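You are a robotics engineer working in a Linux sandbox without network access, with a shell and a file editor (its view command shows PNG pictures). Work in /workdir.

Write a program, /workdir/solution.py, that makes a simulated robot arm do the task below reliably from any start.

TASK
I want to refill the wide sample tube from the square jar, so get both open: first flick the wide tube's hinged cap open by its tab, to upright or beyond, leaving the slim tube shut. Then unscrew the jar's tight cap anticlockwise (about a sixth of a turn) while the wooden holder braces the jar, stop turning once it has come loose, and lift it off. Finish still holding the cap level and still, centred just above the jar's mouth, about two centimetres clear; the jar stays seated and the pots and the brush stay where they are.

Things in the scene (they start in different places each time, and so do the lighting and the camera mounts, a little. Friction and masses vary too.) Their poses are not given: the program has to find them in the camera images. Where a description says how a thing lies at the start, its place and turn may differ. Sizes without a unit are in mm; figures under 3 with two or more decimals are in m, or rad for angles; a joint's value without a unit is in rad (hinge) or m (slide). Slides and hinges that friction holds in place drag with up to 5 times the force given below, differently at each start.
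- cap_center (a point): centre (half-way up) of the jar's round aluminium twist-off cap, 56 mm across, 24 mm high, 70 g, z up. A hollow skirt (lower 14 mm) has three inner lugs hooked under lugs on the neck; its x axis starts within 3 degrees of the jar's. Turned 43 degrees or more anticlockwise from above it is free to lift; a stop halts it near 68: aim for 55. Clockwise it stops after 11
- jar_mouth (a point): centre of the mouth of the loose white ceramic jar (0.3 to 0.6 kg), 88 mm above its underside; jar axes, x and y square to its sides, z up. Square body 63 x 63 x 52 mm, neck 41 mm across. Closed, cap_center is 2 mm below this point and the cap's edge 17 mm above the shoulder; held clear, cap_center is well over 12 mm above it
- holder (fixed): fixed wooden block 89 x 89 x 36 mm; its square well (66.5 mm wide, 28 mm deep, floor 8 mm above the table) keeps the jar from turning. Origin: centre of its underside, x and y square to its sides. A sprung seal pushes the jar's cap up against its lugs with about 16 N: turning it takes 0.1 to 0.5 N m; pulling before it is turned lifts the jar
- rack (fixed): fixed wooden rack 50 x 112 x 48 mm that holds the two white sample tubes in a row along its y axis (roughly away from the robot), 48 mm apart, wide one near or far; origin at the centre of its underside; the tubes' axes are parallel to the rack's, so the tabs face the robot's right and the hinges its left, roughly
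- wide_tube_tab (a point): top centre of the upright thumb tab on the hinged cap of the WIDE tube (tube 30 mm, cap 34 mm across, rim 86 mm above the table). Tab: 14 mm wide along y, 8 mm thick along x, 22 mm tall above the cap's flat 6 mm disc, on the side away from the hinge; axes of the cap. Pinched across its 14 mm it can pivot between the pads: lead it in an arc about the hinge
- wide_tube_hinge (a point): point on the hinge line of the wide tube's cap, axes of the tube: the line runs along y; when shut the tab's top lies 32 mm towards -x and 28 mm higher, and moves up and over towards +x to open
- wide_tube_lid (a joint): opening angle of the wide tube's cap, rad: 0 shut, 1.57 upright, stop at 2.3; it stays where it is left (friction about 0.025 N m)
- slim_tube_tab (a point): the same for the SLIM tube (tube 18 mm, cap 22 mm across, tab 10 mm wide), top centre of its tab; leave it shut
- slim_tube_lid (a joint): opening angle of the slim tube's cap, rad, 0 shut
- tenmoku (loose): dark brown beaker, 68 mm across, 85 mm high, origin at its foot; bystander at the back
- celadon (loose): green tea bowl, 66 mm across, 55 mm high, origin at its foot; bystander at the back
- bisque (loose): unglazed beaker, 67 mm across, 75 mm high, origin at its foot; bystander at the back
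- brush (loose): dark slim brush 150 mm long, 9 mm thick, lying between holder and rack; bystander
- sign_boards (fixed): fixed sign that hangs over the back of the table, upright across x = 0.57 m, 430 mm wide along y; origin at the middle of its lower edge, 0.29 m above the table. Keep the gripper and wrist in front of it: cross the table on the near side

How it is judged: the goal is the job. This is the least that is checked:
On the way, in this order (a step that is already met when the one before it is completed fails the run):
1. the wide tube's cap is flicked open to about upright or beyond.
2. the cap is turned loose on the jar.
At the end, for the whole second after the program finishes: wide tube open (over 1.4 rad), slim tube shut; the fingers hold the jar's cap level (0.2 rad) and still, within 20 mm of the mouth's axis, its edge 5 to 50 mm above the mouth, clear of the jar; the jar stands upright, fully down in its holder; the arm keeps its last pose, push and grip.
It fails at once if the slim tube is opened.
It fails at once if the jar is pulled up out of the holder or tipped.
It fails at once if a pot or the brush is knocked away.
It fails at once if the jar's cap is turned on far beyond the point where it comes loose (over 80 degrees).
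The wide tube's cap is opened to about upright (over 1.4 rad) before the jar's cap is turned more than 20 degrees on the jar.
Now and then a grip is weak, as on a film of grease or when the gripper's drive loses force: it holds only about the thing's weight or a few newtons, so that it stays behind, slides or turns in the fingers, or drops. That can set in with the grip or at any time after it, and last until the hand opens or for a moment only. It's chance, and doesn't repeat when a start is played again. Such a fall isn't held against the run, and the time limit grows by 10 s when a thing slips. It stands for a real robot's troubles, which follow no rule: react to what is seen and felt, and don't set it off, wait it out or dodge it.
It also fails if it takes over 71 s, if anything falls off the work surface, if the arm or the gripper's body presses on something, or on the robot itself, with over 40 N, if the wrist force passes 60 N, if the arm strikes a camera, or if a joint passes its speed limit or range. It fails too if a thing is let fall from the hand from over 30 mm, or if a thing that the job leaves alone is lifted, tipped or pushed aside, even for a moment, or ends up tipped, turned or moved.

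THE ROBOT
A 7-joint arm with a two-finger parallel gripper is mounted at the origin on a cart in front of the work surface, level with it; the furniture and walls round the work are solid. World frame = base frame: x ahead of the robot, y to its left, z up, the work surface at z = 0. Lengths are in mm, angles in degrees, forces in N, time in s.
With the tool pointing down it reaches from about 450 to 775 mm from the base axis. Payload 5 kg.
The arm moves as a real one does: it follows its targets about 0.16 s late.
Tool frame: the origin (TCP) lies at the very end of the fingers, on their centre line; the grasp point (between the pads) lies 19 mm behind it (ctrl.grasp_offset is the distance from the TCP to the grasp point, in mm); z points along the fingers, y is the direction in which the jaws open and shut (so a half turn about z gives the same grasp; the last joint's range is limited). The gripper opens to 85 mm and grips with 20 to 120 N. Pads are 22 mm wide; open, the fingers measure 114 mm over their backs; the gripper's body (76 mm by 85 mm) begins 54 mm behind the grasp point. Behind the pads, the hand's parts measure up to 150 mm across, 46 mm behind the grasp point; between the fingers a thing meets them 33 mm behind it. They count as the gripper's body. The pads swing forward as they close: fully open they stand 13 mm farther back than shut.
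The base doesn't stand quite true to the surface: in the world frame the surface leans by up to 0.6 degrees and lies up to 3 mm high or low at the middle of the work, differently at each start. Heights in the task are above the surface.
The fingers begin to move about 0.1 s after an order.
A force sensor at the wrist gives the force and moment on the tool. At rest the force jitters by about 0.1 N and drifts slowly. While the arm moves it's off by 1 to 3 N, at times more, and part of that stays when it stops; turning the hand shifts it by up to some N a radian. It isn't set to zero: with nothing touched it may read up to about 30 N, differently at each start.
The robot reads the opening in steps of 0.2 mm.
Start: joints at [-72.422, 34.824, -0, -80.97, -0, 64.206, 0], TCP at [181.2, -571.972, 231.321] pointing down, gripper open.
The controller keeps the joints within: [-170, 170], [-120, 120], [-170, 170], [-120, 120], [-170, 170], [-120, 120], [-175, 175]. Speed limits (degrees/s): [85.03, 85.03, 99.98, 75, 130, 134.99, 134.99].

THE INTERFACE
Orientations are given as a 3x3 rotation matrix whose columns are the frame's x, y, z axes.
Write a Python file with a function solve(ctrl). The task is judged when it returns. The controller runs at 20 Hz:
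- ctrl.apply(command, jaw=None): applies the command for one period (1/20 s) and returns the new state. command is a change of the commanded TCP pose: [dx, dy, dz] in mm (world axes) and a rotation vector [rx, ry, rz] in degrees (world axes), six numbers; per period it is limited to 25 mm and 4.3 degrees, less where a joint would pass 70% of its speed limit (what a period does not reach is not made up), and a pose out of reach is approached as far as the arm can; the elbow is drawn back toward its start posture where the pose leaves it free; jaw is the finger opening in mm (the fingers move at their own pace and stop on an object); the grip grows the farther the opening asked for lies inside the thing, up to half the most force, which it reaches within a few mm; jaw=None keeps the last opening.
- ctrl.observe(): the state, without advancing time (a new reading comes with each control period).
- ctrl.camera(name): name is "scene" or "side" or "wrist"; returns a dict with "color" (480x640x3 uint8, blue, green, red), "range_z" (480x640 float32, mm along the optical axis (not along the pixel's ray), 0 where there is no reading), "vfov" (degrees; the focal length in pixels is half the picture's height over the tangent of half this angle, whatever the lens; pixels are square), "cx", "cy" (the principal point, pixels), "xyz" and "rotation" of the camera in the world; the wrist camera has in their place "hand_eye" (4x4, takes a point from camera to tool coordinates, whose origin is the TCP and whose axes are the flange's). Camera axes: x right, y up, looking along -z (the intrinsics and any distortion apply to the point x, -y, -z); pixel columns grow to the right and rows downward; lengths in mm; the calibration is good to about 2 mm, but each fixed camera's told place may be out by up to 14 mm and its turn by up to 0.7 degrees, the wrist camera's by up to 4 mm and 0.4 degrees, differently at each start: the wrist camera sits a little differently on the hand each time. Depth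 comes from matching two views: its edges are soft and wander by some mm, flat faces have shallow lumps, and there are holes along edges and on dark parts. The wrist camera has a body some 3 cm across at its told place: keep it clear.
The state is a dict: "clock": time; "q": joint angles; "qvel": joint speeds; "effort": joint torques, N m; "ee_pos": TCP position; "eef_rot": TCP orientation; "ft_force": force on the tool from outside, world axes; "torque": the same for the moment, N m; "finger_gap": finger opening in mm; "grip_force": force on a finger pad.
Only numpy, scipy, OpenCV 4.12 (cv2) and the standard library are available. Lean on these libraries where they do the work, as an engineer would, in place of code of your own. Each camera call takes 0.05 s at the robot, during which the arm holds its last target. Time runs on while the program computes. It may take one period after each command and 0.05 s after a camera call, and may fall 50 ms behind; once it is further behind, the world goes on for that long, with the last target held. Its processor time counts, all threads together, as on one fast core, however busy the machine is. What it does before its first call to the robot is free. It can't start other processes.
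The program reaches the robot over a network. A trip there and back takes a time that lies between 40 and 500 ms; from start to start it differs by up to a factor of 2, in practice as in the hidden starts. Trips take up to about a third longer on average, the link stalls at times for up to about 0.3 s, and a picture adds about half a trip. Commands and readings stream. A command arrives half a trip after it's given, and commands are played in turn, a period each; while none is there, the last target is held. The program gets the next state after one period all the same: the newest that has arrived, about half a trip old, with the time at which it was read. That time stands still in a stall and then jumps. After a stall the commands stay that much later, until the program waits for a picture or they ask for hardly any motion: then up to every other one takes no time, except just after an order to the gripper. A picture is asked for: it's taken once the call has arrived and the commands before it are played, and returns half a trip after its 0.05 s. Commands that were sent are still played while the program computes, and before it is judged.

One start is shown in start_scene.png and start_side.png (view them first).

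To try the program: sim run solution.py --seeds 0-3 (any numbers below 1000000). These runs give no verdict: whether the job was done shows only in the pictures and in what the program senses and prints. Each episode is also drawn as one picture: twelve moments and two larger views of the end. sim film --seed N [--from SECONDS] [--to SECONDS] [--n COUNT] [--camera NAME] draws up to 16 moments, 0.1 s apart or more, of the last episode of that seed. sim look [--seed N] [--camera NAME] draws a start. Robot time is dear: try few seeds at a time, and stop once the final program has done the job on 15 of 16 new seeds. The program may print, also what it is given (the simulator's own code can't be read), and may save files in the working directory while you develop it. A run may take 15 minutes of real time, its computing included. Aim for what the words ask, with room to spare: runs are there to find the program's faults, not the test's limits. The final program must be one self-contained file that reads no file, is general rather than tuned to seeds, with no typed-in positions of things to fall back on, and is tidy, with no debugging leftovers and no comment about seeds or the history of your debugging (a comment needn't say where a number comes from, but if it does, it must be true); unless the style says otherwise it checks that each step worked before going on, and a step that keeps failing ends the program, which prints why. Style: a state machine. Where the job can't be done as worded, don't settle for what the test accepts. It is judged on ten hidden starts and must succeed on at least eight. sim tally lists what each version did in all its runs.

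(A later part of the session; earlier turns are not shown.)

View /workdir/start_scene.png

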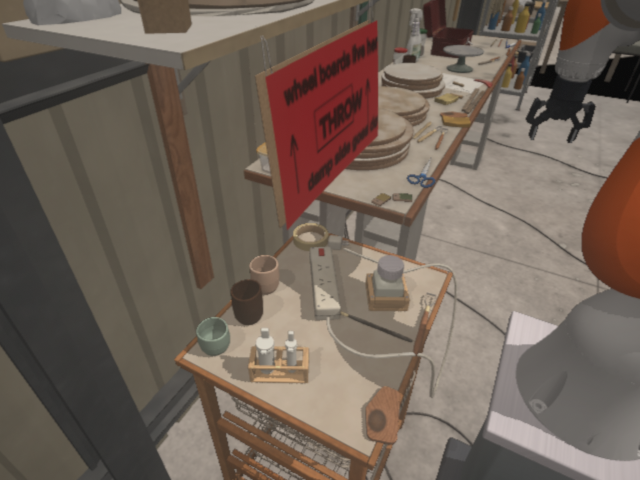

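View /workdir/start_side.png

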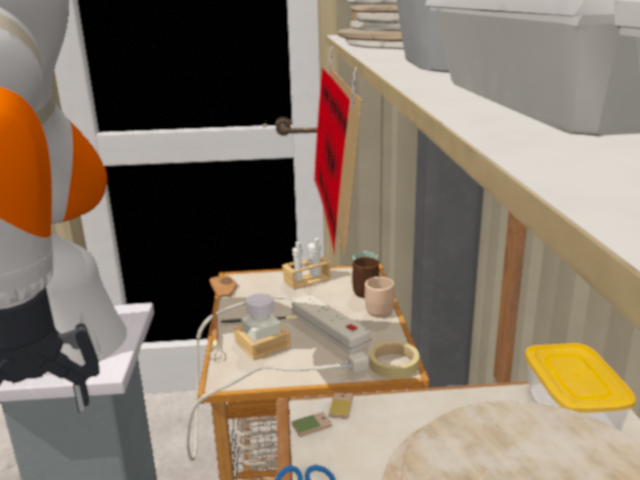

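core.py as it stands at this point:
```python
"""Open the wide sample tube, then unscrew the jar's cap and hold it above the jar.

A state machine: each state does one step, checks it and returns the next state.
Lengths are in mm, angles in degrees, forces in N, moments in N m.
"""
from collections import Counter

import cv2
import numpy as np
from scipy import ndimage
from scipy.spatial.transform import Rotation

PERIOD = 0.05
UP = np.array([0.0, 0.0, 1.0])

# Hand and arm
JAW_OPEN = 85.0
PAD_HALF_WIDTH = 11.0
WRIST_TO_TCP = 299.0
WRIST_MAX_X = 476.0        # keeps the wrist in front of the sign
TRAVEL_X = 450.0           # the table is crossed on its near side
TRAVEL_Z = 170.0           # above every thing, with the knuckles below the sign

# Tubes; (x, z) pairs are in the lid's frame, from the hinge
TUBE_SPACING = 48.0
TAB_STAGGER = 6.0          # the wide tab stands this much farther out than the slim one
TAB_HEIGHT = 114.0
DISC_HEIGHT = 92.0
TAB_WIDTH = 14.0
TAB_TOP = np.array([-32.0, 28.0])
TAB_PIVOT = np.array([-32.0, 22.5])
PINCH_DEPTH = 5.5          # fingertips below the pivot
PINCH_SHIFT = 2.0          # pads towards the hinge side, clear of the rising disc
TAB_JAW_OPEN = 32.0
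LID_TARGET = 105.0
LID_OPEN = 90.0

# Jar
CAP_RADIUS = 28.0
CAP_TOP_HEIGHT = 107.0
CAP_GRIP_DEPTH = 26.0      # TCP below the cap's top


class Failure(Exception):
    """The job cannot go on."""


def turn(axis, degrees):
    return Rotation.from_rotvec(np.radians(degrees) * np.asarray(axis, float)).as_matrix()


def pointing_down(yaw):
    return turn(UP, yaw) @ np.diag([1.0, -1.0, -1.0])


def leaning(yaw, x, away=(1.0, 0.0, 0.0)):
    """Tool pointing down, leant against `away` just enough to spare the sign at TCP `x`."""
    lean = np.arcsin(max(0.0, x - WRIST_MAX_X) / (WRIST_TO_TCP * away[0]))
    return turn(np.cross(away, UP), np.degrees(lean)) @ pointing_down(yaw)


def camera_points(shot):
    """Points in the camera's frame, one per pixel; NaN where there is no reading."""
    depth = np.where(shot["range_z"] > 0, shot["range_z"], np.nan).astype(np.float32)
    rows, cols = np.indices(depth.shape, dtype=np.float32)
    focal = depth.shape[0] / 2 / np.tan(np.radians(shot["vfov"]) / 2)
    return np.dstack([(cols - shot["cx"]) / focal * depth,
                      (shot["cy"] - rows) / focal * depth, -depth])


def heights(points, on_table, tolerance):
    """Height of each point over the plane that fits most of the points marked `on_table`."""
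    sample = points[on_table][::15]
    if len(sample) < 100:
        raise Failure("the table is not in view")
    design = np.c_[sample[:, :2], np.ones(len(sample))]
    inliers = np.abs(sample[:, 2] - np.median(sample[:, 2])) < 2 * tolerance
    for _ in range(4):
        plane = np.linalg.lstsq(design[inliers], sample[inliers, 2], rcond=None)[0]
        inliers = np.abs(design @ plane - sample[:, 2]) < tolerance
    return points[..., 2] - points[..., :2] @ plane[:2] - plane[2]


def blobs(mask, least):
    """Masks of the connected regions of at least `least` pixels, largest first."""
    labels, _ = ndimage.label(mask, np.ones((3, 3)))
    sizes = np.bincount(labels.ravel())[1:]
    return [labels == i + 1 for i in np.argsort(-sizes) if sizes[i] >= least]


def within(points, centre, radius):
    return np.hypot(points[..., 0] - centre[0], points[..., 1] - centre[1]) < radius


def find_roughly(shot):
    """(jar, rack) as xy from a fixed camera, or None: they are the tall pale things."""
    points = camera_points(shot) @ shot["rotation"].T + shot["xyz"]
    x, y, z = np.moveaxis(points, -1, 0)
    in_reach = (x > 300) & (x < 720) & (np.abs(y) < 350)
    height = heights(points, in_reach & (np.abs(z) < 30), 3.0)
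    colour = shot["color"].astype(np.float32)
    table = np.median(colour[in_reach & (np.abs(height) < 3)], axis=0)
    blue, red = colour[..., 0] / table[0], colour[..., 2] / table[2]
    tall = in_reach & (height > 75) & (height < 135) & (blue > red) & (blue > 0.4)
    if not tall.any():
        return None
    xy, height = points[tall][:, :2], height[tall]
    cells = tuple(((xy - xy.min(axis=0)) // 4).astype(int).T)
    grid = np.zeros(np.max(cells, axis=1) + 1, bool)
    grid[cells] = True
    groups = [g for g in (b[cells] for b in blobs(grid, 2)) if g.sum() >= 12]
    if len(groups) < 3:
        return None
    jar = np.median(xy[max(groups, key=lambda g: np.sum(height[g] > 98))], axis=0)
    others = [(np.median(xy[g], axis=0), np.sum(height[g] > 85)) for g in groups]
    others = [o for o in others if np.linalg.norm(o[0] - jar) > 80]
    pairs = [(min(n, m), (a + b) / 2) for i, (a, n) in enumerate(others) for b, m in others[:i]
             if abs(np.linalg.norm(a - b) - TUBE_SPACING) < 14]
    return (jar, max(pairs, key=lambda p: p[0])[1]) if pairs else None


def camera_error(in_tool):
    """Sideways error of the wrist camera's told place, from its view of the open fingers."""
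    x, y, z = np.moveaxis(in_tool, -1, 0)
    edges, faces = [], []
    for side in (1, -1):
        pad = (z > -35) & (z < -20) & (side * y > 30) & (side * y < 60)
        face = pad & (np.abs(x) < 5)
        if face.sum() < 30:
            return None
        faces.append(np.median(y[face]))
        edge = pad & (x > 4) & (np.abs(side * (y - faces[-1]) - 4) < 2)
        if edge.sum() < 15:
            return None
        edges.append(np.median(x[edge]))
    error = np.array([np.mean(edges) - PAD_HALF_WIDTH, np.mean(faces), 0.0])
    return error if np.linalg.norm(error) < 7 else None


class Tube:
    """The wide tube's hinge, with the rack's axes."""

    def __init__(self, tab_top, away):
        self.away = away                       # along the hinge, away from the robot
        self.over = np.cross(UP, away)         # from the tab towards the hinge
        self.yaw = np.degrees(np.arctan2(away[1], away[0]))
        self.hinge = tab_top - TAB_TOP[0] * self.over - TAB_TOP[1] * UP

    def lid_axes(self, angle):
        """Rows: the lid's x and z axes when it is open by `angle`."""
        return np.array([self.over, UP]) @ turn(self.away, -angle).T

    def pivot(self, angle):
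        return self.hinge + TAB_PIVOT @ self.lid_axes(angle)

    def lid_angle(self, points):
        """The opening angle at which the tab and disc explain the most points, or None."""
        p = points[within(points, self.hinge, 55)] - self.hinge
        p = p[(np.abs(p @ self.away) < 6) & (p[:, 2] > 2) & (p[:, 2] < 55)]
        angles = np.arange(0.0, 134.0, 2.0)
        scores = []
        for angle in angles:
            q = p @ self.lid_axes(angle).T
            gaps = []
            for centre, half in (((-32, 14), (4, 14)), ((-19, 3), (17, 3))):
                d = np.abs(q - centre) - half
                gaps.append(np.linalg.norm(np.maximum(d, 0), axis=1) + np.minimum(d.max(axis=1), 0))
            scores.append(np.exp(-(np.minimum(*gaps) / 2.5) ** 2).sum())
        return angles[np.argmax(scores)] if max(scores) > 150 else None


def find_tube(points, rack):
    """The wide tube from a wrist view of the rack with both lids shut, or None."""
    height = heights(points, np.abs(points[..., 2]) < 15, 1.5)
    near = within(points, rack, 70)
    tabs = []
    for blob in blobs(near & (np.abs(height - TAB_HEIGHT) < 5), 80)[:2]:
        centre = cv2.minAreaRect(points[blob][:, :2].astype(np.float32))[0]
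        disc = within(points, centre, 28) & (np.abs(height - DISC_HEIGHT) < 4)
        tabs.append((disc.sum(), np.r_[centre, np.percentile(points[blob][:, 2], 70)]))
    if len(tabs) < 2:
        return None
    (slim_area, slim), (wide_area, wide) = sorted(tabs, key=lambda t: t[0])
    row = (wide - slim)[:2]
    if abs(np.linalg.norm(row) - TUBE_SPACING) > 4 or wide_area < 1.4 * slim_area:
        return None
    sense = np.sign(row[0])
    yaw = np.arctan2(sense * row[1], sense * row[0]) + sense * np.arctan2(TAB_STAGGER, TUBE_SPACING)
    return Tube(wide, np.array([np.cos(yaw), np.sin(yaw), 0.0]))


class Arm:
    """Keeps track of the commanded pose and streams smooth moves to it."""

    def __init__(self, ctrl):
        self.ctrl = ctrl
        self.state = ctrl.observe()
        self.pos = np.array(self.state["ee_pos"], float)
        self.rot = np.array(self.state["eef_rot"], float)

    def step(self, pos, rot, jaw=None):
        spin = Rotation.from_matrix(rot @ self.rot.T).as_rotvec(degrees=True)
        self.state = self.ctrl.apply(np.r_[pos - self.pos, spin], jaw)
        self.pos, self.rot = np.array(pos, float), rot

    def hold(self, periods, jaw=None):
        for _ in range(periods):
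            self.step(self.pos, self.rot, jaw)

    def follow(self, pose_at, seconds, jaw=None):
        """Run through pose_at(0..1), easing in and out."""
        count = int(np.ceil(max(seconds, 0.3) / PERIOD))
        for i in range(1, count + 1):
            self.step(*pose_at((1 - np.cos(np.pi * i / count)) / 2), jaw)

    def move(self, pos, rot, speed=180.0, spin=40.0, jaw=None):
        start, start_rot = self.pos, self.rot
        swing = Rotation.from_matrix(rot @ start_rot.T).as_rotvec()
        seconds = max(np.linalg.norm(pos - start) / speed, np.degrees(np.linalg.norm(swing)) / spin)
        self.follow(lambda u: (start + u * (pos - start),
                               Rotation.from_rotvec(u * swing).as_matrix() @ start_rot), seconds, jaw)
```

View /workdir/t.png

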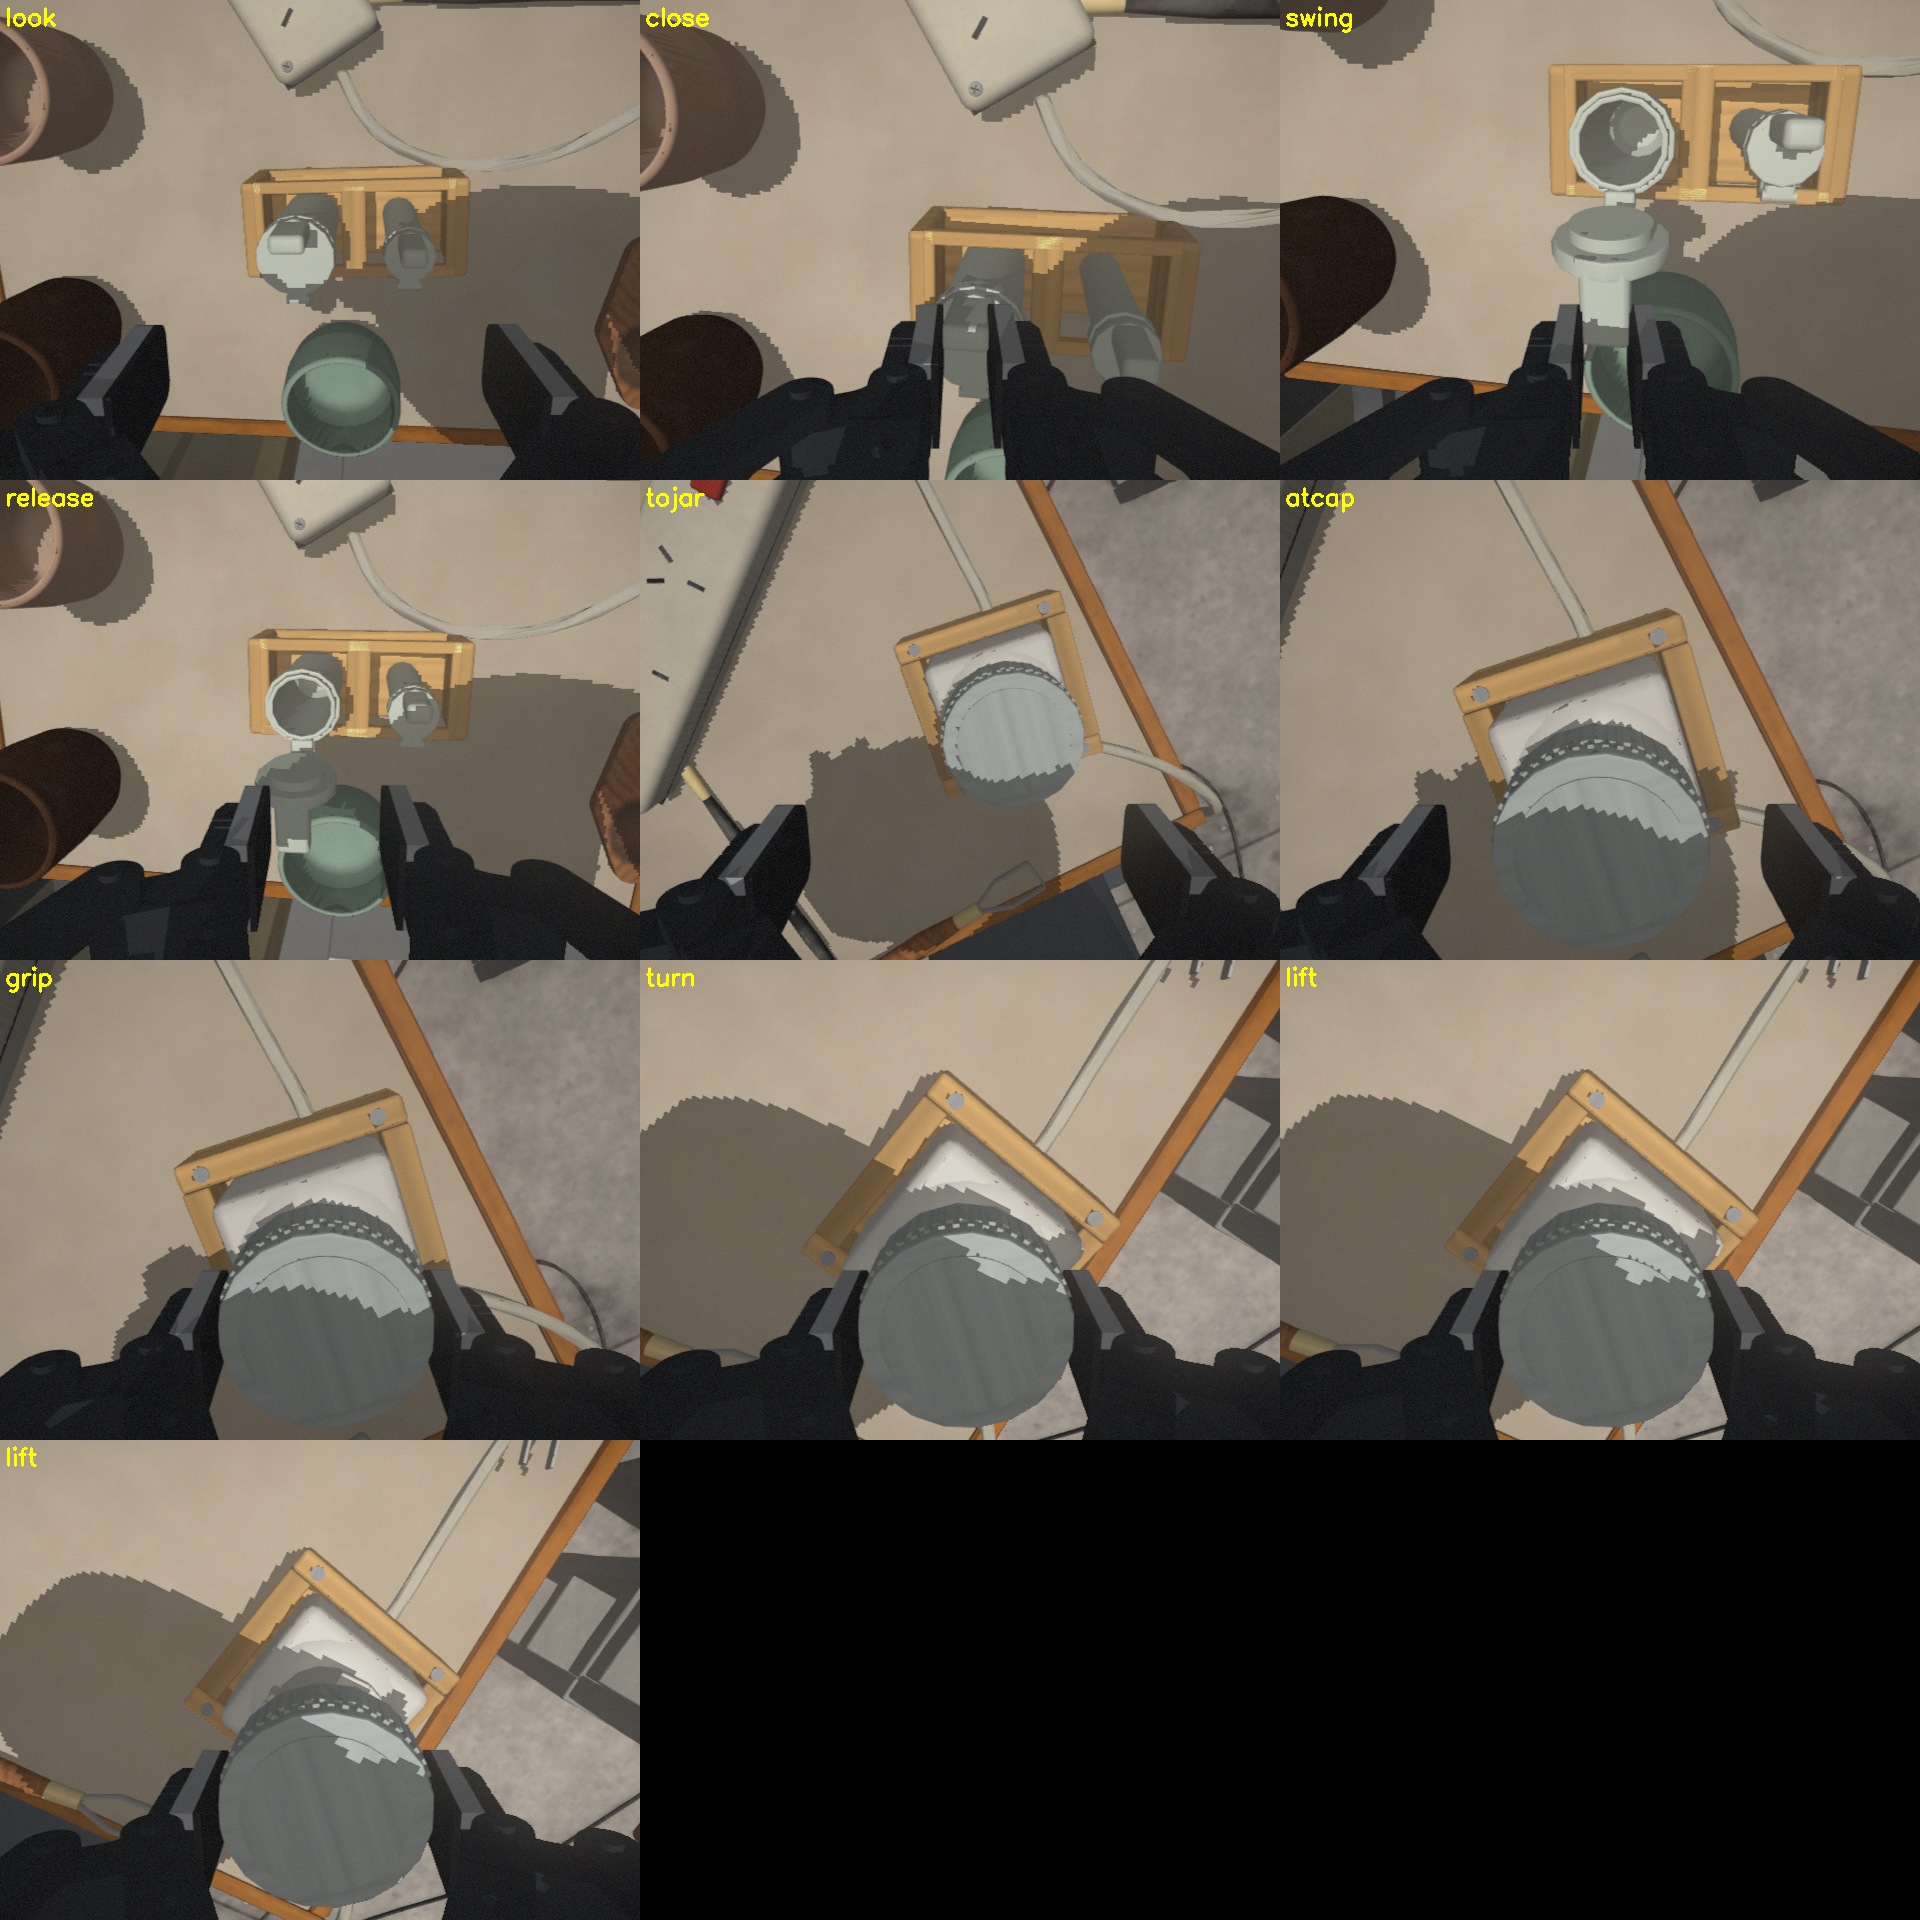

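```bash
cd /workdir; cat > grain.py <<'E'
from core import *
import pickle,glob
np.set_printoptions(precision=1,suppress=True,linewidth=160)
S=[]
for f in sorted(glob.glob('d/w*')): S+=pickle.load(open(f,'rb'))[5:]
for f in sorted(glob.glob('d/e*')): S+=[(c,s) for t,n,c,s in pickle.load(open(f,'rb'))[1] if t in('tojar','atcap','grip','turn','lift')]
ims=[]
for c,s in S:
    H=c['hand_eye'];R=s['eef_rot']@H[:3,:3];t=s['eef_rot']@H[:3,3]+s['ee_pos']
    P=camera_points(c)@R.T+t;T=(P-s['ee_pos'])@s['eef_rot']
    m=within(P,s['ee_pos'],55)&(P[...,2]>100)&(P[...,2]<150)&~((T[...,2]<4)&(abs(T[...,1])>s['finger_gap']/2-3))
    b=blobs(m,1000)[0];z=np.median(P[b][:,2]);b&=abs(P[...,2]-z)<1.5
    ce=np.r_[cv2.minEnclosingCircle(P[b][:,:2].astype(np.float32))[0],z]
    gy,gx=np.mgrid[-24:24.01:.4,-24:24.01:.4]
    q=(np.dstack([gx,gy,0*gx])+ce-t)@R;f=240/np.tan(np.radians(c['vfov'])/2)
    u=c['cx']-f*q[...,0]/q[...,2];v=c['cy']+f*q[...,1]/q[...,2]
    g=cv2.remap(np.log(c['color'].astype(np.float32).mean(2)+1),u.astype(np.float32),v.astype(np.float32),cv2.INTER_LINEAR)
    out=[]
    for sg in (1.2,2):
        dx=ndimage.gaussian_filter(g,sg,order=(0,1));dy=ndimage.gaussian_filter(g,sg,order=(1,0));d=dx+1j*dy
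        edge=ndimage.morphological_gradient(ndimage.gaussian_filter(g,.8),3)>.09
        k=(np.hypot(gx,gy)<19)&~ndimage.binary_dilation(edge,iterations=int(sg*3))
        w=(d[k]**2).sum()/(abs(d[k])**2).sum();w2=(d[k]**2/abs(d[k])).sum()/abs(d[k]).sum()
        out+=[np.degrees(np.angle(w))/2%180,abs(w)*100,np.degrees(np.angle(w2))/2%180,abs(w2)*100,k.sum()]
    print(np.array(out),ce)
    ims.append(np.vstack([np.clip(128+1500*(g-ndimage.median_filter(g,21)),0,255),k*255]))
cv2.imwrite('t.png',np.hstack(ims))
E
python3 grain.py
```

View /workdir/t.png

```text
[  69.    75.3   68.8   65.4 6030.    69.    87.2   69.    78.3 5477. ] [421.1 158.8 111.9]
[  69.1   76.5   69.    68.  6019.    69.    89.9   69.    82.1 5463. ] [420.5 161.1 111.9]
[  92.8   80.6   92.9   71.4 5966.    92.9   93.9   92.9   87.7 5407. ] [430.2 238.6 107.8]
[  92.8   93.9   92.7   88.3 7089.    92.9   96.9   92.9   93.6 7089. ] [430.2 241.6 107.5]
[  92.4   79.9   92.4   70.6 5587.    92.7   92.9   92.6   85.7 4797. ] [429.6 240.1 107.8]
[  92.8   87.7   93.    79.1 5123.    93.4   93.1   92.9   84.5 4276. ] [429.1 240.4 107.6]
[  93.3   88.4   93.4   80.1 5455.    93.5   94.1   92.9   86.  4663. ] [428.9 240.3 107.3]
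[ 150.8   84.5  150.7   76.2 5479.   150.7   93.4  150.1   86.  4585. ] [430.6 237.3 107.4]
[ 151.    83.6  151.1   75.7 5391.   150.8   92.8  150.3   85.5 4471. ] [430.1 237.8 110.9]
[ 151.    85.   150.8   77.  5431.   151.1   94.   150.7   87.1 4509. ] [430.1 237.3 140.8]
[  77.4   89.6   77.4   81.3 6394.    77.1   96.5   77.    92.  6073. ] [ 443.1 -146.   109.6]
[  77.4   79.7   77.4   69.1 6131.    77.5   91.5   77.3   83.4 5662. ] [ 442.5 -145.3  109.3]
[  77.2   80.2   77.4   70.  6158.    77.6   92.1   77.6   84.3 5694. ] [ 442.  -146.5  109. ]
[ 135.4   83.8  135.9   73.9 6828.   135.4   93.4  135.4   87.1 6701. ] [ 440.3 -148.   109.1]
[ 135.    82.9  135.2   73.4 6820.   135.4   93.2  135.4   86.4 6693. ] [ 440.  -148.   112.6]
[ 135.5   83.7  135.8   72.9 6822.   135.6   93.7  135.5   86.5 6702. ] [ 439.9 -147.3  142.6]
[ WARN:0@2.116] global loadsave.cpp:1063 imwrite_ Unsupported depth image for selected encoder is fallbacked to CV_8U.
```

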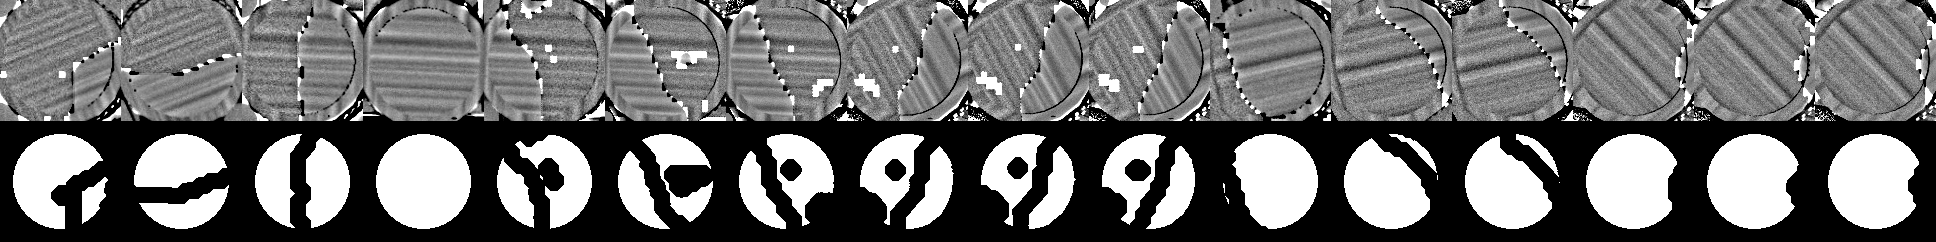

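```bash
cd /workdir; cat > solution.py <<'E'
"""Open the wide sample tube, then unscrew the jar's cap and hold it above the jar.

A state machine: each state of Job does one step, checks it and returns the next state.
Lengths are in mm, angles in degrees, forces in N, moments in N m.
"""
from collections import Counter, namedtuple

import cv2
import numpy as np
from scipy import ndimage
from scipy.spatial.transform import Rotation

PERIOD = 0.05
UP = np.array([0.0, 0.0, 1.0])
MOST_TRIES = 5             # visits to any one state

# Hand and arm
JAW_OPEN = 85.0
PAD_HALF_WIDTH = 11.0
WRIST_TO_TCP = 299.0
WRIST_MAX_X = 476.0        # keeps the wrist in front of the sign
NEAR_SIDE_X = 450.0        # the table is crossed here
LOOK_Z = 165.0             # fingers above every thing, knuckles below the sign
FORCE_LIMIT = 28.0         # change of the wrist's load that ends a careful move
TORQUE_LIMIT = 0.9

# Tubes; (x, z) pairs are in the lid's frame, from the hinge
TUBE_SPACING = 48.0
TAB_STAGGER = 6.0          # the wide tab stands this much farther out than the slim one
TAB_HEIGHT = 114.0
DISC_HEIGHT = 92.0
TAB_TOP = np.array([-32.0, 28.0])
TAB_PIVOT = np.array([-33.0, 21.5])
LID_BOXES = (((-32, 14), (4, 14)), ((-19, 3), (17, 3)))   # tab and disc: centre, half size
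PINCH_DEPTH = 4.5          # fingertips below the pivot
PINCH_SHIFT = 3.0          # pads towards the hinge side, clear of the rising disc
TAB_JAW_OPEN = 32.0
TAB_JAW_SHUT = 13.0        # a light pinch, in which the tab can pivot
TAB_LEAST_GRIP = 8.0
LID_TARGET = 110.0
LID_OPEN = 92.0

# Jar
CAP_RADIUS = 28.0
CAP_GRIP_DEPTH = 26.0      # TCP below the cap's top
CAP_JAW_SHUT = 45.0
CAP_LEAST_GRIP = 45.0
CAP_TURN = 57.0            # 55 on the jar, and some for the jar's play in its well
CAP_MOST_TURN = 63.0
CAP_TURN_TOLERANCE = 4.0
SHOULDER_BELOW_TOP = 47.0
TRIAL_LIFT = 3.5
CAP_LIFT = 34.0            # the cap's edge goes from 14 below the mouth to 20 above it

Cap = namedtuple("Cap", "top normal grain")   # centre and normal of its top; grain may be None


class Failure(Exception):
    """The job cannot go on."""


# ---------------------------------------------------------------- geometry

def turn(axis, degrees):
    return Rotation.from_rotvec(np.radians(degrees) * np.asarray(axis, float)).as_matrix()


def heading(yaw):
    return turn(UP, yaw)[:, 0]


def angle_between(a, b):
    return np.degrees(np.arccos(np.clip(a @ b, -1.0, 1.0)))


def aligning(a, b):
    """The smallest rotation that takes unit vector a to b."""
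    return Rotation.align_vectors([b], [a])[0].as_matrix()


def pointing_down(yaw, x=0.0, away=(1.0, 0.0, 0.0)):
    """Tool down at `yaw`, leant back from `away` just enough to spare the sign at TCP `x`."""
    lean = np.arcsin(max(0.0, x - WRIST_MAX_X) / (WRIST_TO_TCP * away[0]))
    return turn(np.cross(away, UP), np.degrees(lean)) @ turn(UP, yaw) @ np.diag([1.0, -1.0, -1.0])


def within(points, centre, radius):
    return np.hypot(points[..., 0] - centre[0], points[..., 1] - centre[1]) < radius


# ---------------------------------------------------------------- perception

class View:
    """A picture with its camera's pose; `points` has one per pixel, NaN without a reading."""

    def __init__(self, shot, rot, pos):
        self.colour = shot["color"].astype(np.float32)
        self.rot, self.pos = rot, pos
        self.cx, self.cy = shot["cx"], shot["cy"]
        depth = np.where(shot["range_z"] > 0, shot["range_z"], np.nan)
        self.focal = depth.shape[0] / 2 / np.tan(np.radians(shot["vfov"]) / 2)
        rows, cols = np.indices(depth.shape)
        self.points = np.dstack([(cols - self.cx) / self.focal * depth,
                                 (self.cy - rows) / self.focal * depth, -depth]) @ rot.T + pos

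    def brightness(self, points):
        """The picture's grey level where `points` appear in it."""
        x, y, z = np.moveaxis((points - self.pos) @ self.rot, -1, 0)
        cols, rows = self.cx - self.focal * x / z, self.cy + self.focal * y / z
        return cv2.remap(self.colour.mean(axis=2), cols.astype(np.float32),
                         rows.astype(np.float32), cv2.INTER_LINEAR)


def fit_plane(sample, tolerance, start):
    """(a, b, c) of z = a x + b y + c, fitted from the points within `start` of the median z."""
    if len(sample) < 100:
        return None
    design = np.c_[sample[:, :2], np.ones(len(sample))]
    inliers = np.abs(sample[:, 2] - np.median(sample[:, 2])) < start
    for _ in range(5):
        plane = np.linalg.lstsq(design[inliers], sample[inliers, 2], rcond=None)[0]
        inliers = np.abs(design @ plane - sample[:, 2]) < tolerance
    return plane


def height_over(plane, points):
    return points[..., 2] - points[..., :2] @ plane[:2] - plane[2]


def blobs(mask, least):
    """Masks of the connected regions of at least `least` pixels, largest first."""
    labels, _ = ndimage.label(mask, np.ones((3, 3)))
    sizes = np.bincount(labels.ravel())[1:]
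    return [labels == i + 1 for i in np.argsort(-sizes) if sizes[i] >= least]


def find_roughly(view):
    """(jar, rack) as xy from a fixed camera, or None: they are the tall pale things."""
    x, y, z = np.moveaxis(view.points, -1, 0)
    in_reach = (x > 300) & (x < 720) & (np.abs(y) < 350)
    table = fit_plane(view.points[in_reach & (np.abs(z) < 35)][::10], 3.0, 6.0)
    if table is None:
        return None
    height = height_over(table, view.points)
    colour = view.colour / np.median(view.colour[in_reach & (np.abs(height) < 3)], axis=0)
    blue, red = colour[..., 0], colour[..., 2]
    tall = in_reach & (height > 75) & (height < 135) & (blue > red) & (blue > 0.4)
    if not tall.any():
        return None
    xy, height = view.points[tall][:, :2], height[tall]
    cells = tuple(((xy - xy.min(axis=0)) // 4).astype(int).T)
    grid = np.zeros(np.max(cells, axis=1) + 1, bool)
    grid[cells] = True
    groups = [g for g in (b[cells] for b in blobs(grid, 2)) if g.sum() >= 8]
    if not groups:
        return None
    jar = np.median(xy[max(groups, key=lambda g: np.sum(height[g] > 98))], axis=0)
    others = [(np.median(xy[g], axis=0), np.sum(height[g] > 82)) for g in groups]
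    others = [o for o in others if np.linalg.norm(o[0] - jar) > 80]
    pairs = [(min(n, m), (a + b) / 2) for i, (a, n) in enumerate(others) for b, m in others[:i]
             if abs(np.linalg.norm(a - b) - TUBE_SPACING) < 14]
    return (jar, max(pairs, key=lambda p: p[0])[1]) if pairs else None


def camera_error(in_tool):
    """Sideways error of the wrist camera's told place, from the open fingers' pads, or None."""
    x, y, z = np.moveaxis(in_tool, -1, 0)
    edges, faces = [], []
    for side in (1, -1):
        pad = (z > -35) & (z < -20) & (side * y > 30) & (side * y < 60)
        face = pad & (np.abs(x) < 5)
        if face.sum() < 30:
            return None
        faces.append(np.median(y[face]))
        edge = pad & (x > 4) & (np.abs(side * (y - faces[-1]) - 4) < 2)
        if edge.sum() < 15:
            return None
        edges.append(np.median(x[edge]))
    error = np.array([np.mean(edges) - PAD_HALF_WIDTH, np.mean(faces), 0.0])
    return error if np.linalg.norm(error) < 7 else None


class Tube:
    """The wide tube's hinge, with the rack's axes."""

    def __init__(self, tab_top, yaw):
        self.yaw = yaw
        self.away = heading(yaw)               # along the hinge, away from the robot
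        self.over = np.cross(UP, self.away)    # from the tab towards the hinge
        self.hinge = tab_top - TAB_TOP @ self.lid_axes(0.0)

    def lid_axes(self, angle):
        """Rows: the lid's x and z axes when it is open by `angle`."""
        return np.array([self.over, UP]) @ turn(self.away, -angle).T

    def pivot(self, angle):
        return self.hinge + TAB_PIVOT @ self.lid_axes(angle)

    def lid_angle(self, view):
        """The opening angle at which the tab and disc explain the most points, or None."""
        points = view.points[within(view.points, self.hinge, 55)] - self.hinge
        points = points[(np.abs(points @ self.away) < 6) & (points[:, 2] > 2) & (points[:, 2] < 55)]

        def score(angle):
            in_lid = points @ self.lid_axes(angle).T
            outside = [np.abs(in_lid - centre) - half for centre, half in LID_BOXES]
            distance = np.min([np.linalg.norm(np.maximum(d, 0), axis=1)
                               + np.minimum(d.max(axis=1), 0) for d in outside], axis=0)
            return np.exp(-(distance / 2.5) ** 2).sum()

        best = max(np.arange(0.0, 134.0, 2.0), key=score)
        return best if score(best) > 150 else None


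def find_tube(view, rack):
    """The wide tube from a wrist view of the rack with both lids shut, or None."""
    points = view.points
    table = fit_plane(points[np.abs(points[..., 2]) < 15][::20], 1.5, 3.0)
    if table is None:
        return None
    height = height_over(table, points)
    tabs = []
    for blob in blobs(within(points, rack, 75) & (np.abs(height - TAB_HEIGHT) < 5), 80)[:2]:
        centre = cv2.minAreaRect(points[blob][:, :2].astype(np.float32))[0]
        disc = within(points, centre, 28) & (np.abs(height - DISC_HEIGHT) < 4)
        tabs.append((disc.sum(), np.r_[centre, np.percentile(points[blob][:, 2], 70)]))
    if len(tabs) < 2:
        return None
    (slim_area, slim), (wide_area, wide) = sorted(tabs, key=lambda t: t[0])
    row = (wide - slim)[:2]
    if abs(np.linalg.norm(row) - TUBE_SPACING) > 4 or wide_area < 1.3 * slim_area:
        return None
    sense = np.sign(row[0])
    yaw = np.arctan2(sense * row[1], sense * row[0]) + sense * np.arctan2(TAB_STAGGER, TUBE_SPACING)
    return Tube(wide, np.degrees(yaw))


def grain_direction(view, top, normal):
    """Direction, modulo 180, across the brush marks on the cap's top; None if they don't show."""
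    y, x = np.mgrid[-24:24.1:0.4, -24:24.1:0.4]
    patch = np.dstack([x, y, np.zeros_like(x)]) @ aligning(UP, normal).T + top
    shade = np.log1p(view.brightness(patch))
    shadow_edge = ndimage.morphological_gradient(ndimage.gaussian_filter(shade, 0.8), 3) > 0.09
    usable = (np.hypot(x, y) < 19) & ~ndimage.binary_dilation(shadow_edge, iterations=6)
    slope = (ndimage.gaussian_filter(shade, 2, order=(0, 1))
             + 1j * ndimage.gaussian_filter(shade, 2, order=(1, 0)))[usable]
    vote = np.sum(np.abs(slope) * np.exp(2j * np.angle(slope)))
    if usable.sum() < 800 or abs(vote) <= 0.5 * np.abs(slope).sum():
        return None
    return np.degrees(np.angle(vote)) / 2


def find_cap(view, jar):
    """The jar's cap, on the jar or above it, or None."""
    points = view.points
    high = within(points, jar, 65) & (points[..., 2] > 90) & (points[..., 2] < 155)
    for region in blobs(high, 3000)[:1]:
        depth_inside = ndimage.distance_transform_edt(ndimage.binary_fill_holes(region))
        plane = fit_plane(points[region & (depth_inside > depth_inside.max() / 3)][::5], 1.0, 6.0)
        if plane is None:
            return None
        for face in blobs(region & (np.abs(height_over(plane, points)) < 1.2), 3000)[:1]:
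            centre, radius = cv2.minEnclosingCircle(points[face][:, :2].astype(np.float32))
            if abs(radius - CAP_RADIUS) < 3.5:
                top = np.r_[centre, plane @ np.r_[centre, 1.0]]
                normal = np.r_[-plane[:2], 1.0] / np.linalg.norm(np.r_[plane[:2], 1.0])
                return Cap(top, normal, grain_direction(view, top, normal))
    return None


def shoulder_height(view, shut_top):
    """Height of the jar's shoulder round the cap."""
    points = view.points
    ring = (within(points, shut_top, 42) & ~within(points, shut_top, 26)
            & (np.abs(points[..., 2] - shut_top[2] + SHOULDER_BELOW_TOP) < 9))
    if ring.sum() < 100:
        raise Failure("the jar's shoulder is not where it should be")
    return np.percentile(points[ring][:, 2], 60)


# ---------------------------------------------------------------- motion

class Arm:
    """Keeps track of the commanded pose and streams smooth moves to it."""

    def __init__(self, ctrl):
        self.ctrl = ctrl
        self.state = ctrl.observe()
        self.pos, self.rot = self.measured_pose()
        self.camera_error = np.zeros(3)

    def measured_pose(self):
        return np.array(self.state["ee_pos"], float), np.array(self.state["eef_rot"], float)

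    def step(self, pos, rot, jaw=None):
        spin = Rotation.from_matrix(rot @ self.rot.T).as_rotvec(degrees=True)
        self.state = self.ctrl.apply(np.r_[pos - self.pos, spin], jaw)
        self.pos, self.rot = pos, rot

    def hold(self, periods, jaw=None):
        for _ in range(periods):
            self.step(self.pos, self.rot, jaw)

    def follow(self, pose_at, seconds, jaw=None, careful=False):
        """Ease through pose_at(0..1). A careful move stops, returning False, if it is resisted."""
        force, torque = np.array(self.state["ft_force"]), self.state["torque"][2]
        count = int(np.ceil(max(seconds, 0.4) / PERIOD))
        for i in range(1, count + 1):
            self.step(*pose_at((1 - np.cos(np.pi * i / count)) / 2), jaw)
            if careful and (np.linalg.norm(self.state["ft_force"] - force) > FORCE_LIMIT
                            or abs(self.state["torque"][2] - torque) > TORQUE_LIMIT):
                return False
        return True

    def move(self, pos, rot, speed=150.0, jaw=None, careful=False):
        start, start_rot = self.pos, self.rot
        swing = Rotation.from_matrix(rot @ start_rot.T).as_rotvec()
        seconds = max(np.linalg.norm(pos - start) / speed, np.degrees(np.linalg.norm(swing)) / 40)

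        def pose_at(u):
            return start + u * (pos - start), Rotation.from_rotvec(u * swing).as_matrix() @ start_rot

        return self.follow(pose_at, seconds, jaw, careful)

    def back_off(self, distance):
        self.move(self.pos - distance * self.rot[:, 2], self.rot, speed=60)

    def settle(self):
        """Wait for rest at the target; if the arm rests elsewhere, that is where its target is."""
        self.hold(4)
        for _ in range(40):
            pos, rot = self.measured_pose()
            off = np.degrees(Rotation.from_matrix(rot @ self.rot.T).magnitude())
            if (np.linalg.norm(pos - self.pos) < 2 and off < 0.7
                    and np.abs(self.state["qvel"]).max() < 0.7):
                return
            self.hold(1)
        self.pos, self.rot = self.measured_pose()

    def open(self, jaw):
        for _ in range(40):
            if self.state["finger_gap"] > jaw - 2:
                return
            self.hold(1, jaw)
        raise Failure("the fingers do not open")

    def grip(self, jaw, least_force):
        """Close the fingers; True once they press with `least_force`."""
        for _ in range(36):
            self.hold(1, jaw)
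            if self.state["grip_force"] > least_force:
                self.hold(4)
                return True
        return False

    def calibrate_camera(self):
        shot = self.ctrl.camera("wrist")
        error = camera_error(View(shot, shot["hand_eye"][:3, :3], shot["hand_eye"][:3, 3]).points)
        if error is not None:
            self.camera_error = error
        return error is not None

    def look(self):
        """A wrist view taken at rest, without the fingers."""
        self.settle()
        shot = self.ctrl.camera("wrist")
        self.state = self.ctrl.observe()
        pos, rot = self.measured_pose()
        eye = shot["hand_eye"]
        view = View(shot, rot @ eye[:3, :3], pos + rot @ (eye[:3, 3] - self.camera_error))
        x, y, z = np.moveaxis((view.points - pos) @ rot, -1, 0)
        fingers = (z < 4) & (np.abs(x) < 22) & (np.abs(y) > self.state["finger_gap"] / 2 - 2)
        view.points[fingers] = np.nan
        return view


# ---------------------------------------------------------------- the job

class Job:
    """The states, and what they have found out so far."""

    def __init__(self, ctrl):
        self.ctrl = ctrl
        self.arm = Arm(ctrl)
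        self.visits = Counter()
        self.trouble = None
        self.jar = self.rack = None    # rough xy
        self.tube = None
        self.lid = 0.0
        self.shut_cap = None           # the cap as first seen
        self.cap = None                # the cap as last seen
        self.turned = 0.0
        self.turn_goal = CAP_TURN
        self.came_loose = False
        self.in_hand = None            # the cap in the tool's frame, as gripped
        self.shoulder = None

    def run(self):
        state = self.survey
        while state is not None:
            self.visits[state.__name__] += 1
            if self.visits[state.__name__] > MOST_TRIES:
                raise Failure(f"{MOST_TRIES} tries were not enough: {self.trouble}")
            state = state()

    def retry(self, trouble, state):
        self.trouble = trouble
        print(f"{self.arm.state['clock']:.1f} s: {trouble}")
        return state

    # The tube

    def survey(self):
        for name in ("scene", "side"):
            shot = self.ctrl.camera(name)
            found = find_roughly(View(shot, shot["rotation"], shot["xyz"]))
            if found is not None:
                self.jar, self.rack = found
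                return self.calibrate
        return self.retry("the fixed cameras do not show the jar and both tubes", self.survey)

    def calibrate(self):
        self.arm.open(JAW_OPEN)
        if not self.arm.calibrate_camera():
            return self.retry("the wrist camera does not show the pads", self.calibrate)
        return self.go_to_table

    def go_to_table(self):
        self.arm.move(np.array([NEAR_SIDE_X, -200.0, LOOK_Z + 15]), pointing_down(-90), speed=220)
        self.arm.move(np.array([NEAR_SIDE_X, self.rack[1], LOOK_Z]), pointing_down(-90))
        return self.locate_tube

    def look_at_rack(self, xy, yaw):
        x = min(xy[0], WRIST_MAX_X + 25)
        self.arm.move(np.array([x, xy[1], LOOK_Z]), pointing_down(yaw - 90, x), 100, JAW_OPEN)
        self.arm.open(JAW_OPEN)
        return self.arm.look()

    def locate_tube(self):
        shift = [0.0, 8.0 * (self.visits["locate_tube"] - 1)]
        self.tube = find_tube(self.look_at_rack(self.rack + shift, 0.0), self.rack)
        if self.tube is None:
            return self.retry("cannot tell the two tubes apart", self.locate_tube)
        return self.pinch_tab

    def pinch_pose(self, angle):
        """The hand's pose with the tab between its pads; it keeps one attitude along the arc."""
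        tube = self.tube
        farthest = max(tube.pivot(0.0)[0], tube.pivot(LID_TARGET)[0])
        rot = pointing_down(tube.yaw - 90, farthest, tube.away)
        return tube.pivot(angle) + PINCH_DEPTH * rot[:, 2] + PINCH_SHIFT * tube.over, rot

    def pinch_tab(self):
        pos, rot = self.pinch_pose(self.lid)
        self.arm.move(pos - 28 * rot[:, 2], rot, 70, TAB_JAW_OPEN)
        self.arm.settle()
        if not self.arm.move(pos, rot, 30, careful=True):
            return self.retry("the fingers met something on the way to the tab", self.release_tab)
        self.arm.settle()
        if not self.arm.grip(TAB_JAW_SHUT, TAB_LEAST_GRIP) or self.arm.state["finger_gap"] > 18:
            return self.retry("no firm pinch on the tab", self.release_tab)
        return self.swing_lid

    def swing_lid(self):
        rest = LID_TARGET - self.lid
        if not self.arm.follow(lambda u: self.pinch_pose(self.lid + u * rest), rest / 35, careful=True):
            return self.retry("the lid resists", self.release_tab)
        self.arm.settle()
        return self.release_tab

    def release_tab(self):
        self.arm.open(TAB_JAW_OPEN)
        self.arm.back_off(30)
        return self.check_lid

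    def check_lid(self):
        angle = self.tube.lid_angle(self.look_at_rack(self.tube.hinge, self.tube.yaw))
        if angle is None:
            return self.retry("cannot see the wide tube's lid", self.check_lid)
        self.lid = angle
        if angle < LID_OPEN:
            return self.retry(f"the lid is open by only {angle:.0f} degrees", self.pinch_tab)
        return self.go_to_jar

    # The jar

    def go_to_jar(self):
        self.arm.move(np.array([NEAR_SIDE_X, self.arm.pos[1], LOOK_Z]), pointing_down(-80))
        return self.locate_cap

    def note_cap(self, cap):
        """Keep the cap's pose, and take its turn from its grain where that shows."""
        self.cap = cap
        if cap.grain is not None and self.shut_cap.grain is not None:
            self.turned = (cap.grain - self.shut_cap.grain + 60) % 180 - 60

    def turn_left(self):
        return 0.0 if self.came_loose else max(0.0, self.turn_goal - self.turned)

    def locate_cap(self):
        above = np.array([min(self.jar[0], NEAR_SIDE_X + 10), self.jar[1], LOOK_Z])
        self.arm.move(above, pointing_down(-self.turn_left() / 2))
        cap = find_cap(self.arm.look(), self.jar)
        if cap is None:
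            return self.retry("cannot see the cap on the jar", self.locate_cap)
        if self.shut_cap is None:
            self.shut_cap, self.jar = cap, cap.top[:2]
        self.note_cap(cap)
        return self.grip_cap

    def grip_cap(self):
        yaw = -self.turn_left() / 2
        axis = self.cap.normal if angle_between(self.cap.normal, UP) > 2 else UP
        rot = aligning(UP, axis) @ pointing_down(yaw, self.cap.top[0], heading(yaw))
        pos = self.cap.top - CAP_GRIP_DEPTH * axis
        self.arm.move(pos + 25 * axis, rot, 80)
        if not self.arm.move(pos, rot, 35, careful=True):
            return self.retry("the fingers met something on the way to the cap", self.release_cap)
        self.arm.settle()
        if not self.arm.grip(CAP_JAW_SHUT, CAP_LEAST_GRIP) or not self.gripping_cap():
            return self.retry("no firm grip on the cap", self.release_cap)
        return self.turn_cap

    def cap_between_pads(self):
        return abs(self.arm.state["finger_gap"] - 2 * CAP_RADIUS) < 5

    def gripping_cap(self):
        return self.cap_between_pads() and self.arm.state["grip_force"] > CAP_LEAST_GRIP

    def cap_in_tool(self, cap):
        pos, rot = self.arm.measured_pose()
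        return Cap((cap.top - pos) @ rot, cap.normal @ rot, None)

    def turn_cap(self):
        pos, rot, angle = self.arm.pos, self.arm.rot, self.turn_left()
        if angle > CAP_TURN_TOLERANCE:
            free = self.arm.follow(lambda u: (pos, turn(UP, u * angle) @ rot), angle / 18, careful=True)
            self.turned += np.degrees(Rotation.from_matrix(self.arm.rot @ rot.T).magnitude())
            if not free:
                return self.retry("the cap resists turning", self.release_cap)
        view = self.arm.look()
        cap = find_cap(view, self.jar)
        if cap is None:
            return self.retry("cannot see the cap in the hand", self.release_cap)
        self.note_cap(cap)
        if self.turn_left() > CAP_TURN_TOLERANCE or not self.gripping_cap():
            return self.retry(f"the grip gave, with the cap at {self.turned:.0f} degrees",
                              self.release_cap)
        self.in_hand = self.cap_in_tool(cap)
        self.shoulder = shoulder_height(view, self.shut_cap.top)
        return self.try_lift

    def jar_risen(self, view):
        return shoulder_height(view, self.shut_cap.top) > self.shoulder + 1.2

    def cap_held(self, view):
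        """Is the cap gripped firmly, and still where it was in the hand?"""
        self.cap = find_cap(view, self.jar)
        if self.cap is None or not self.gripping_cap():
            return False
        now = self.cap_in_tool(self.cap)
        shift = now.top - self.in_hand.top
        return (abs(shift[2]) < 1.5 and np.linalg.norm(shift) < 4
                and angle_between(now.normal, self.in_hand.normal) < 3)

    def try_lift(self):
        """Lift a little, to see that the cap comes and the jar stays."""
        seated = self.arm.pos
        self.arm.move(seated + TRIAL_LIFT * UP, self.arm.rot, 8)
        view = self.arm.look()
        if self.jar_risen(view):
            self.arm.move(seated, self.arm.rot, 8)
            self.arm.settle()
            self.came_loose, self.turn_goal = False, CAP_MOST_TURN
            return self.retry("the cap is still hooked to the jar", self.release_cap)
        if not self.cap_held(view):
            return self.retry("the cap slips in the fingers", self.put_back)
        self.came_loose = True
        return self.lift_cap

    def lift_cap(self):
        goal = self.shut_cap.top + CAP_LIFT * UP
        self.arm.move(self.arm.pos + (goal[2] - self.cap.top[2]) * UP, self.arm.rot, 25)
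        level = aligning(self.arm.rot @ self.in_hand.normal, UP) @ self.arm.rot
        self.arm.move(goal - level @ self.in_hand.top, level, 25)
        return self.check_hold

    def check_hold(self):
        """Two looks, so that a slow slide shows too."""
        for _ in range(2):
            view = self.arm.look()
            if not self.cap_held(view):
                return self.retry("the cap slips in the fingers", self.put_back)
        if self.jar_risen(view):
            raise Failure("the jar is not seated in its holder")
        clear = self.cap.top[2] - self.shut_cap.top[2] - 14
        print(f"Done: lid open {self.lid:.0f} degrees, cap turned {self.turned:.0f} degrees "
              f"and held {clear:.0f} mm above the mouth.")
        return None

    def put_back(self):
        """Lower a cap that is still between the pads until it is just above its seat."""
        if self.cap_between_pads():
            if self.cap is None:
                room = self.arm.pos[2] - self.shut_cap.top[2] + CAP_GRIP_DEPTH / 2
            else:
                droop = CAP_RADIUS * np.linalg.norm(self.cap.normal[:2])
                room = self.cap.top[2] - droop - self.shut_cap.top[2] - 3
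            self.arm.move(self.arm.pos - max(room, 0.0) * UP, self.arm.rot, 20, careful=True)
            self.arm.settle()
        return self.release_cap

    def release_cap(self):
        self.arm.open(JAW_OPEN)
        self.arm.back_off(25)
        return self.locate_cap


def solve(ctrl):
    try:
        Job(ctrl).run()
    except Failure as reason:
        print(f"Stopped: {reason}")
E
cat > spy.py <<'E'

import pickle,sys
np.set_printoptions(precision=1,suppress=True,linewidth=160)
FAULT=None
class Spy:
    def __init__(s,c): s.c=c;s.log=[];s.pics=[];s.cmd=np.zeros(3);s.jaw=85;s.n=Counter();s.weak=False;s.used=False
    def tag(s):
        f=sys._getframe() if hasattr(sys,'_getframe') else None
        while f and f.f_back and f.f_back.f_code.co_name!='run': f=f.f_back
        return f.f_code.co_name
    def observe(s): return s.c.observe()
    def apply(s,cmd,jaw=None):
        t=s.tag();s.n[t]+=1
        if jaw is not None: s.jaw=jaw
        if FAULT: jaw=FAULT(s,t)
        st=s.c.apply(cmd,jaw);s.cmd=s.cmd+cmd[:3];s.log.append((t,s.cmd,jaw,st));return st
    def camera(s,n):
        c=s.c.camera(n);s.pics.append((s.tag(),n,c,s.c.observe()));return c
def solve(ctrl):
    c=Spy(ctrl);j=Job(c)
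    try: j.run()
    except Failure as e: print('Stopped',e)
    finally:
        if j.tube: print('jar',j.jar,'rack',j.rack,'hinge',j.tube.hinge,'yaw %.1f'%j.tube.yaw,'lean %.1f'%angle_between(j.pinch_pose(0)[1][:,2],-UP),'err',j.arm.camera_error)
        F0=c.log[0][3]['ft_force'];pk={}
        for t,_,_,s in c.log: pk[t]=max(pk.get(t,0),round(float(np.linalg.norm(s['ft_force']-F0))))
        print({k:v for k,v in pk.items() if v>5})
        n='d/r%d_%d.pkl'%tuple(j.rack);print(n);pickle.dump((c.log,c.pics),open(n,'wb'))
E
cat solution.py spy.py > dev.py
python3 - <<'E'
from solution import *
import pickle,glob,time
for f in sorted(glob.glob('d/g*')):
    d=pickle.load(open(f,'rb'))
    for n in('scene','side'): print(n,find_roughly(View(d[n],d[n]['rotation'],d[n]['xyz'])))
    H=d['wrist']['hand_eye'];print(camera_error(View(d['wrist'],H[:3,:3],H[:3,3]).points))
print(aligning(UP,UP))
for f in sorted(glob.glob('d/e*')):
  for t,n,c,s in pickle.load(open(f,'rb'))[1]:
    if t in('tojar','atcap','grip','turn','lift'):
        class C:
            observe=lambda _:s; camera=lambda _,n:c; apply=lambda _,a,b:s
        t0=time.time();v=Arm(C()).look();cap=find_cap(v,s['ee_pos'])
        if t=='tojar':c0=cap
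        print(t,np.round(cap.top,1),np.round(cap.normal,3),round(cap.grain,1),round(shoulder_height(v,c0.top),2),round(time.time()-t0,2))
E
```

```text
scene (array([421.90619933, 260.72888797]), array([476.17459918, -93.20751559]))
side (array([437.98229398, 230.93765631]), array([ 489.77382741, -108.34137797]))
[-3.0619766   1.09965075  0.        ]
scene (array([465.23450404, -76.23921353]), array([518.00703635, 217.82474281]))
side None
[0.41319294 0.70578597 0.        ]
scene (array([ 448.0720313 , -128.93450218]), array([499.08893002, 155.95586708]))
side (array([ 447.83907191, -174.58976682]), array([495.52147984, 137.5128492 ]))
[-1.2216672  -2.16731022  0.        ]
scene (array([411.80803287, 168.10514933]), array([471.804017  , -79.35790688]))
side (array([415.77613965, 152.42818281]), array([480.27686088, -77.80820523]))
[-2.02018272  1.97164237  0.        ]
[[1. 0. 0.]
 [0. 1. 0.]
 [0. 0. 1.]]
tojar [429.9 240.2 108.1] [-0.002 -0.003  1.   ] -87.5 61.04 0.06
atcap [429.4 240.3 107.9] [ 0.001 -0.004  1.   ] -87.0 60.67 0.07
grip [429.1 240.1 107.5] [ 0.001 -0.001  1.   ] -87.1 60.63 0.09
turn [430.8 237.5 107.6] [-0.001  0.001  1.   ] -29.9 60.86 0.09
lift [430.2 238.  111.1] [ 0.005 -0.     1.   ] -29.5 60.85 0.09
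lift [430.3 237.5 141.2] [0.007 0.003 1.   ] -29.1 60.91 0.09
tojar [ 443.2 -145.9  109.8] [0.005 0.004 1.   ] 77.0 62.57 0.06
atcap [ 442.9 -145.1  109.6] [0.009 0.002 1.   ] 77.4 62.35 0.07
grip [ 441.8 -147.7  109.3] [0.011 0.003 1.   ] 77.8 62.3 0.08
turn [ 441.3 -148.3  109.3] [0.007 0.008 1.   ] -44.3 61.89 0.08
lift [ 441.  -148.3  112.9] [0.007 0.009 1.   ] -44.4 62.04 0.09
lift [ 441.3 -148.1  142.8] [0.008 0.01  1.   ] -44.2 62.23 0.08
```

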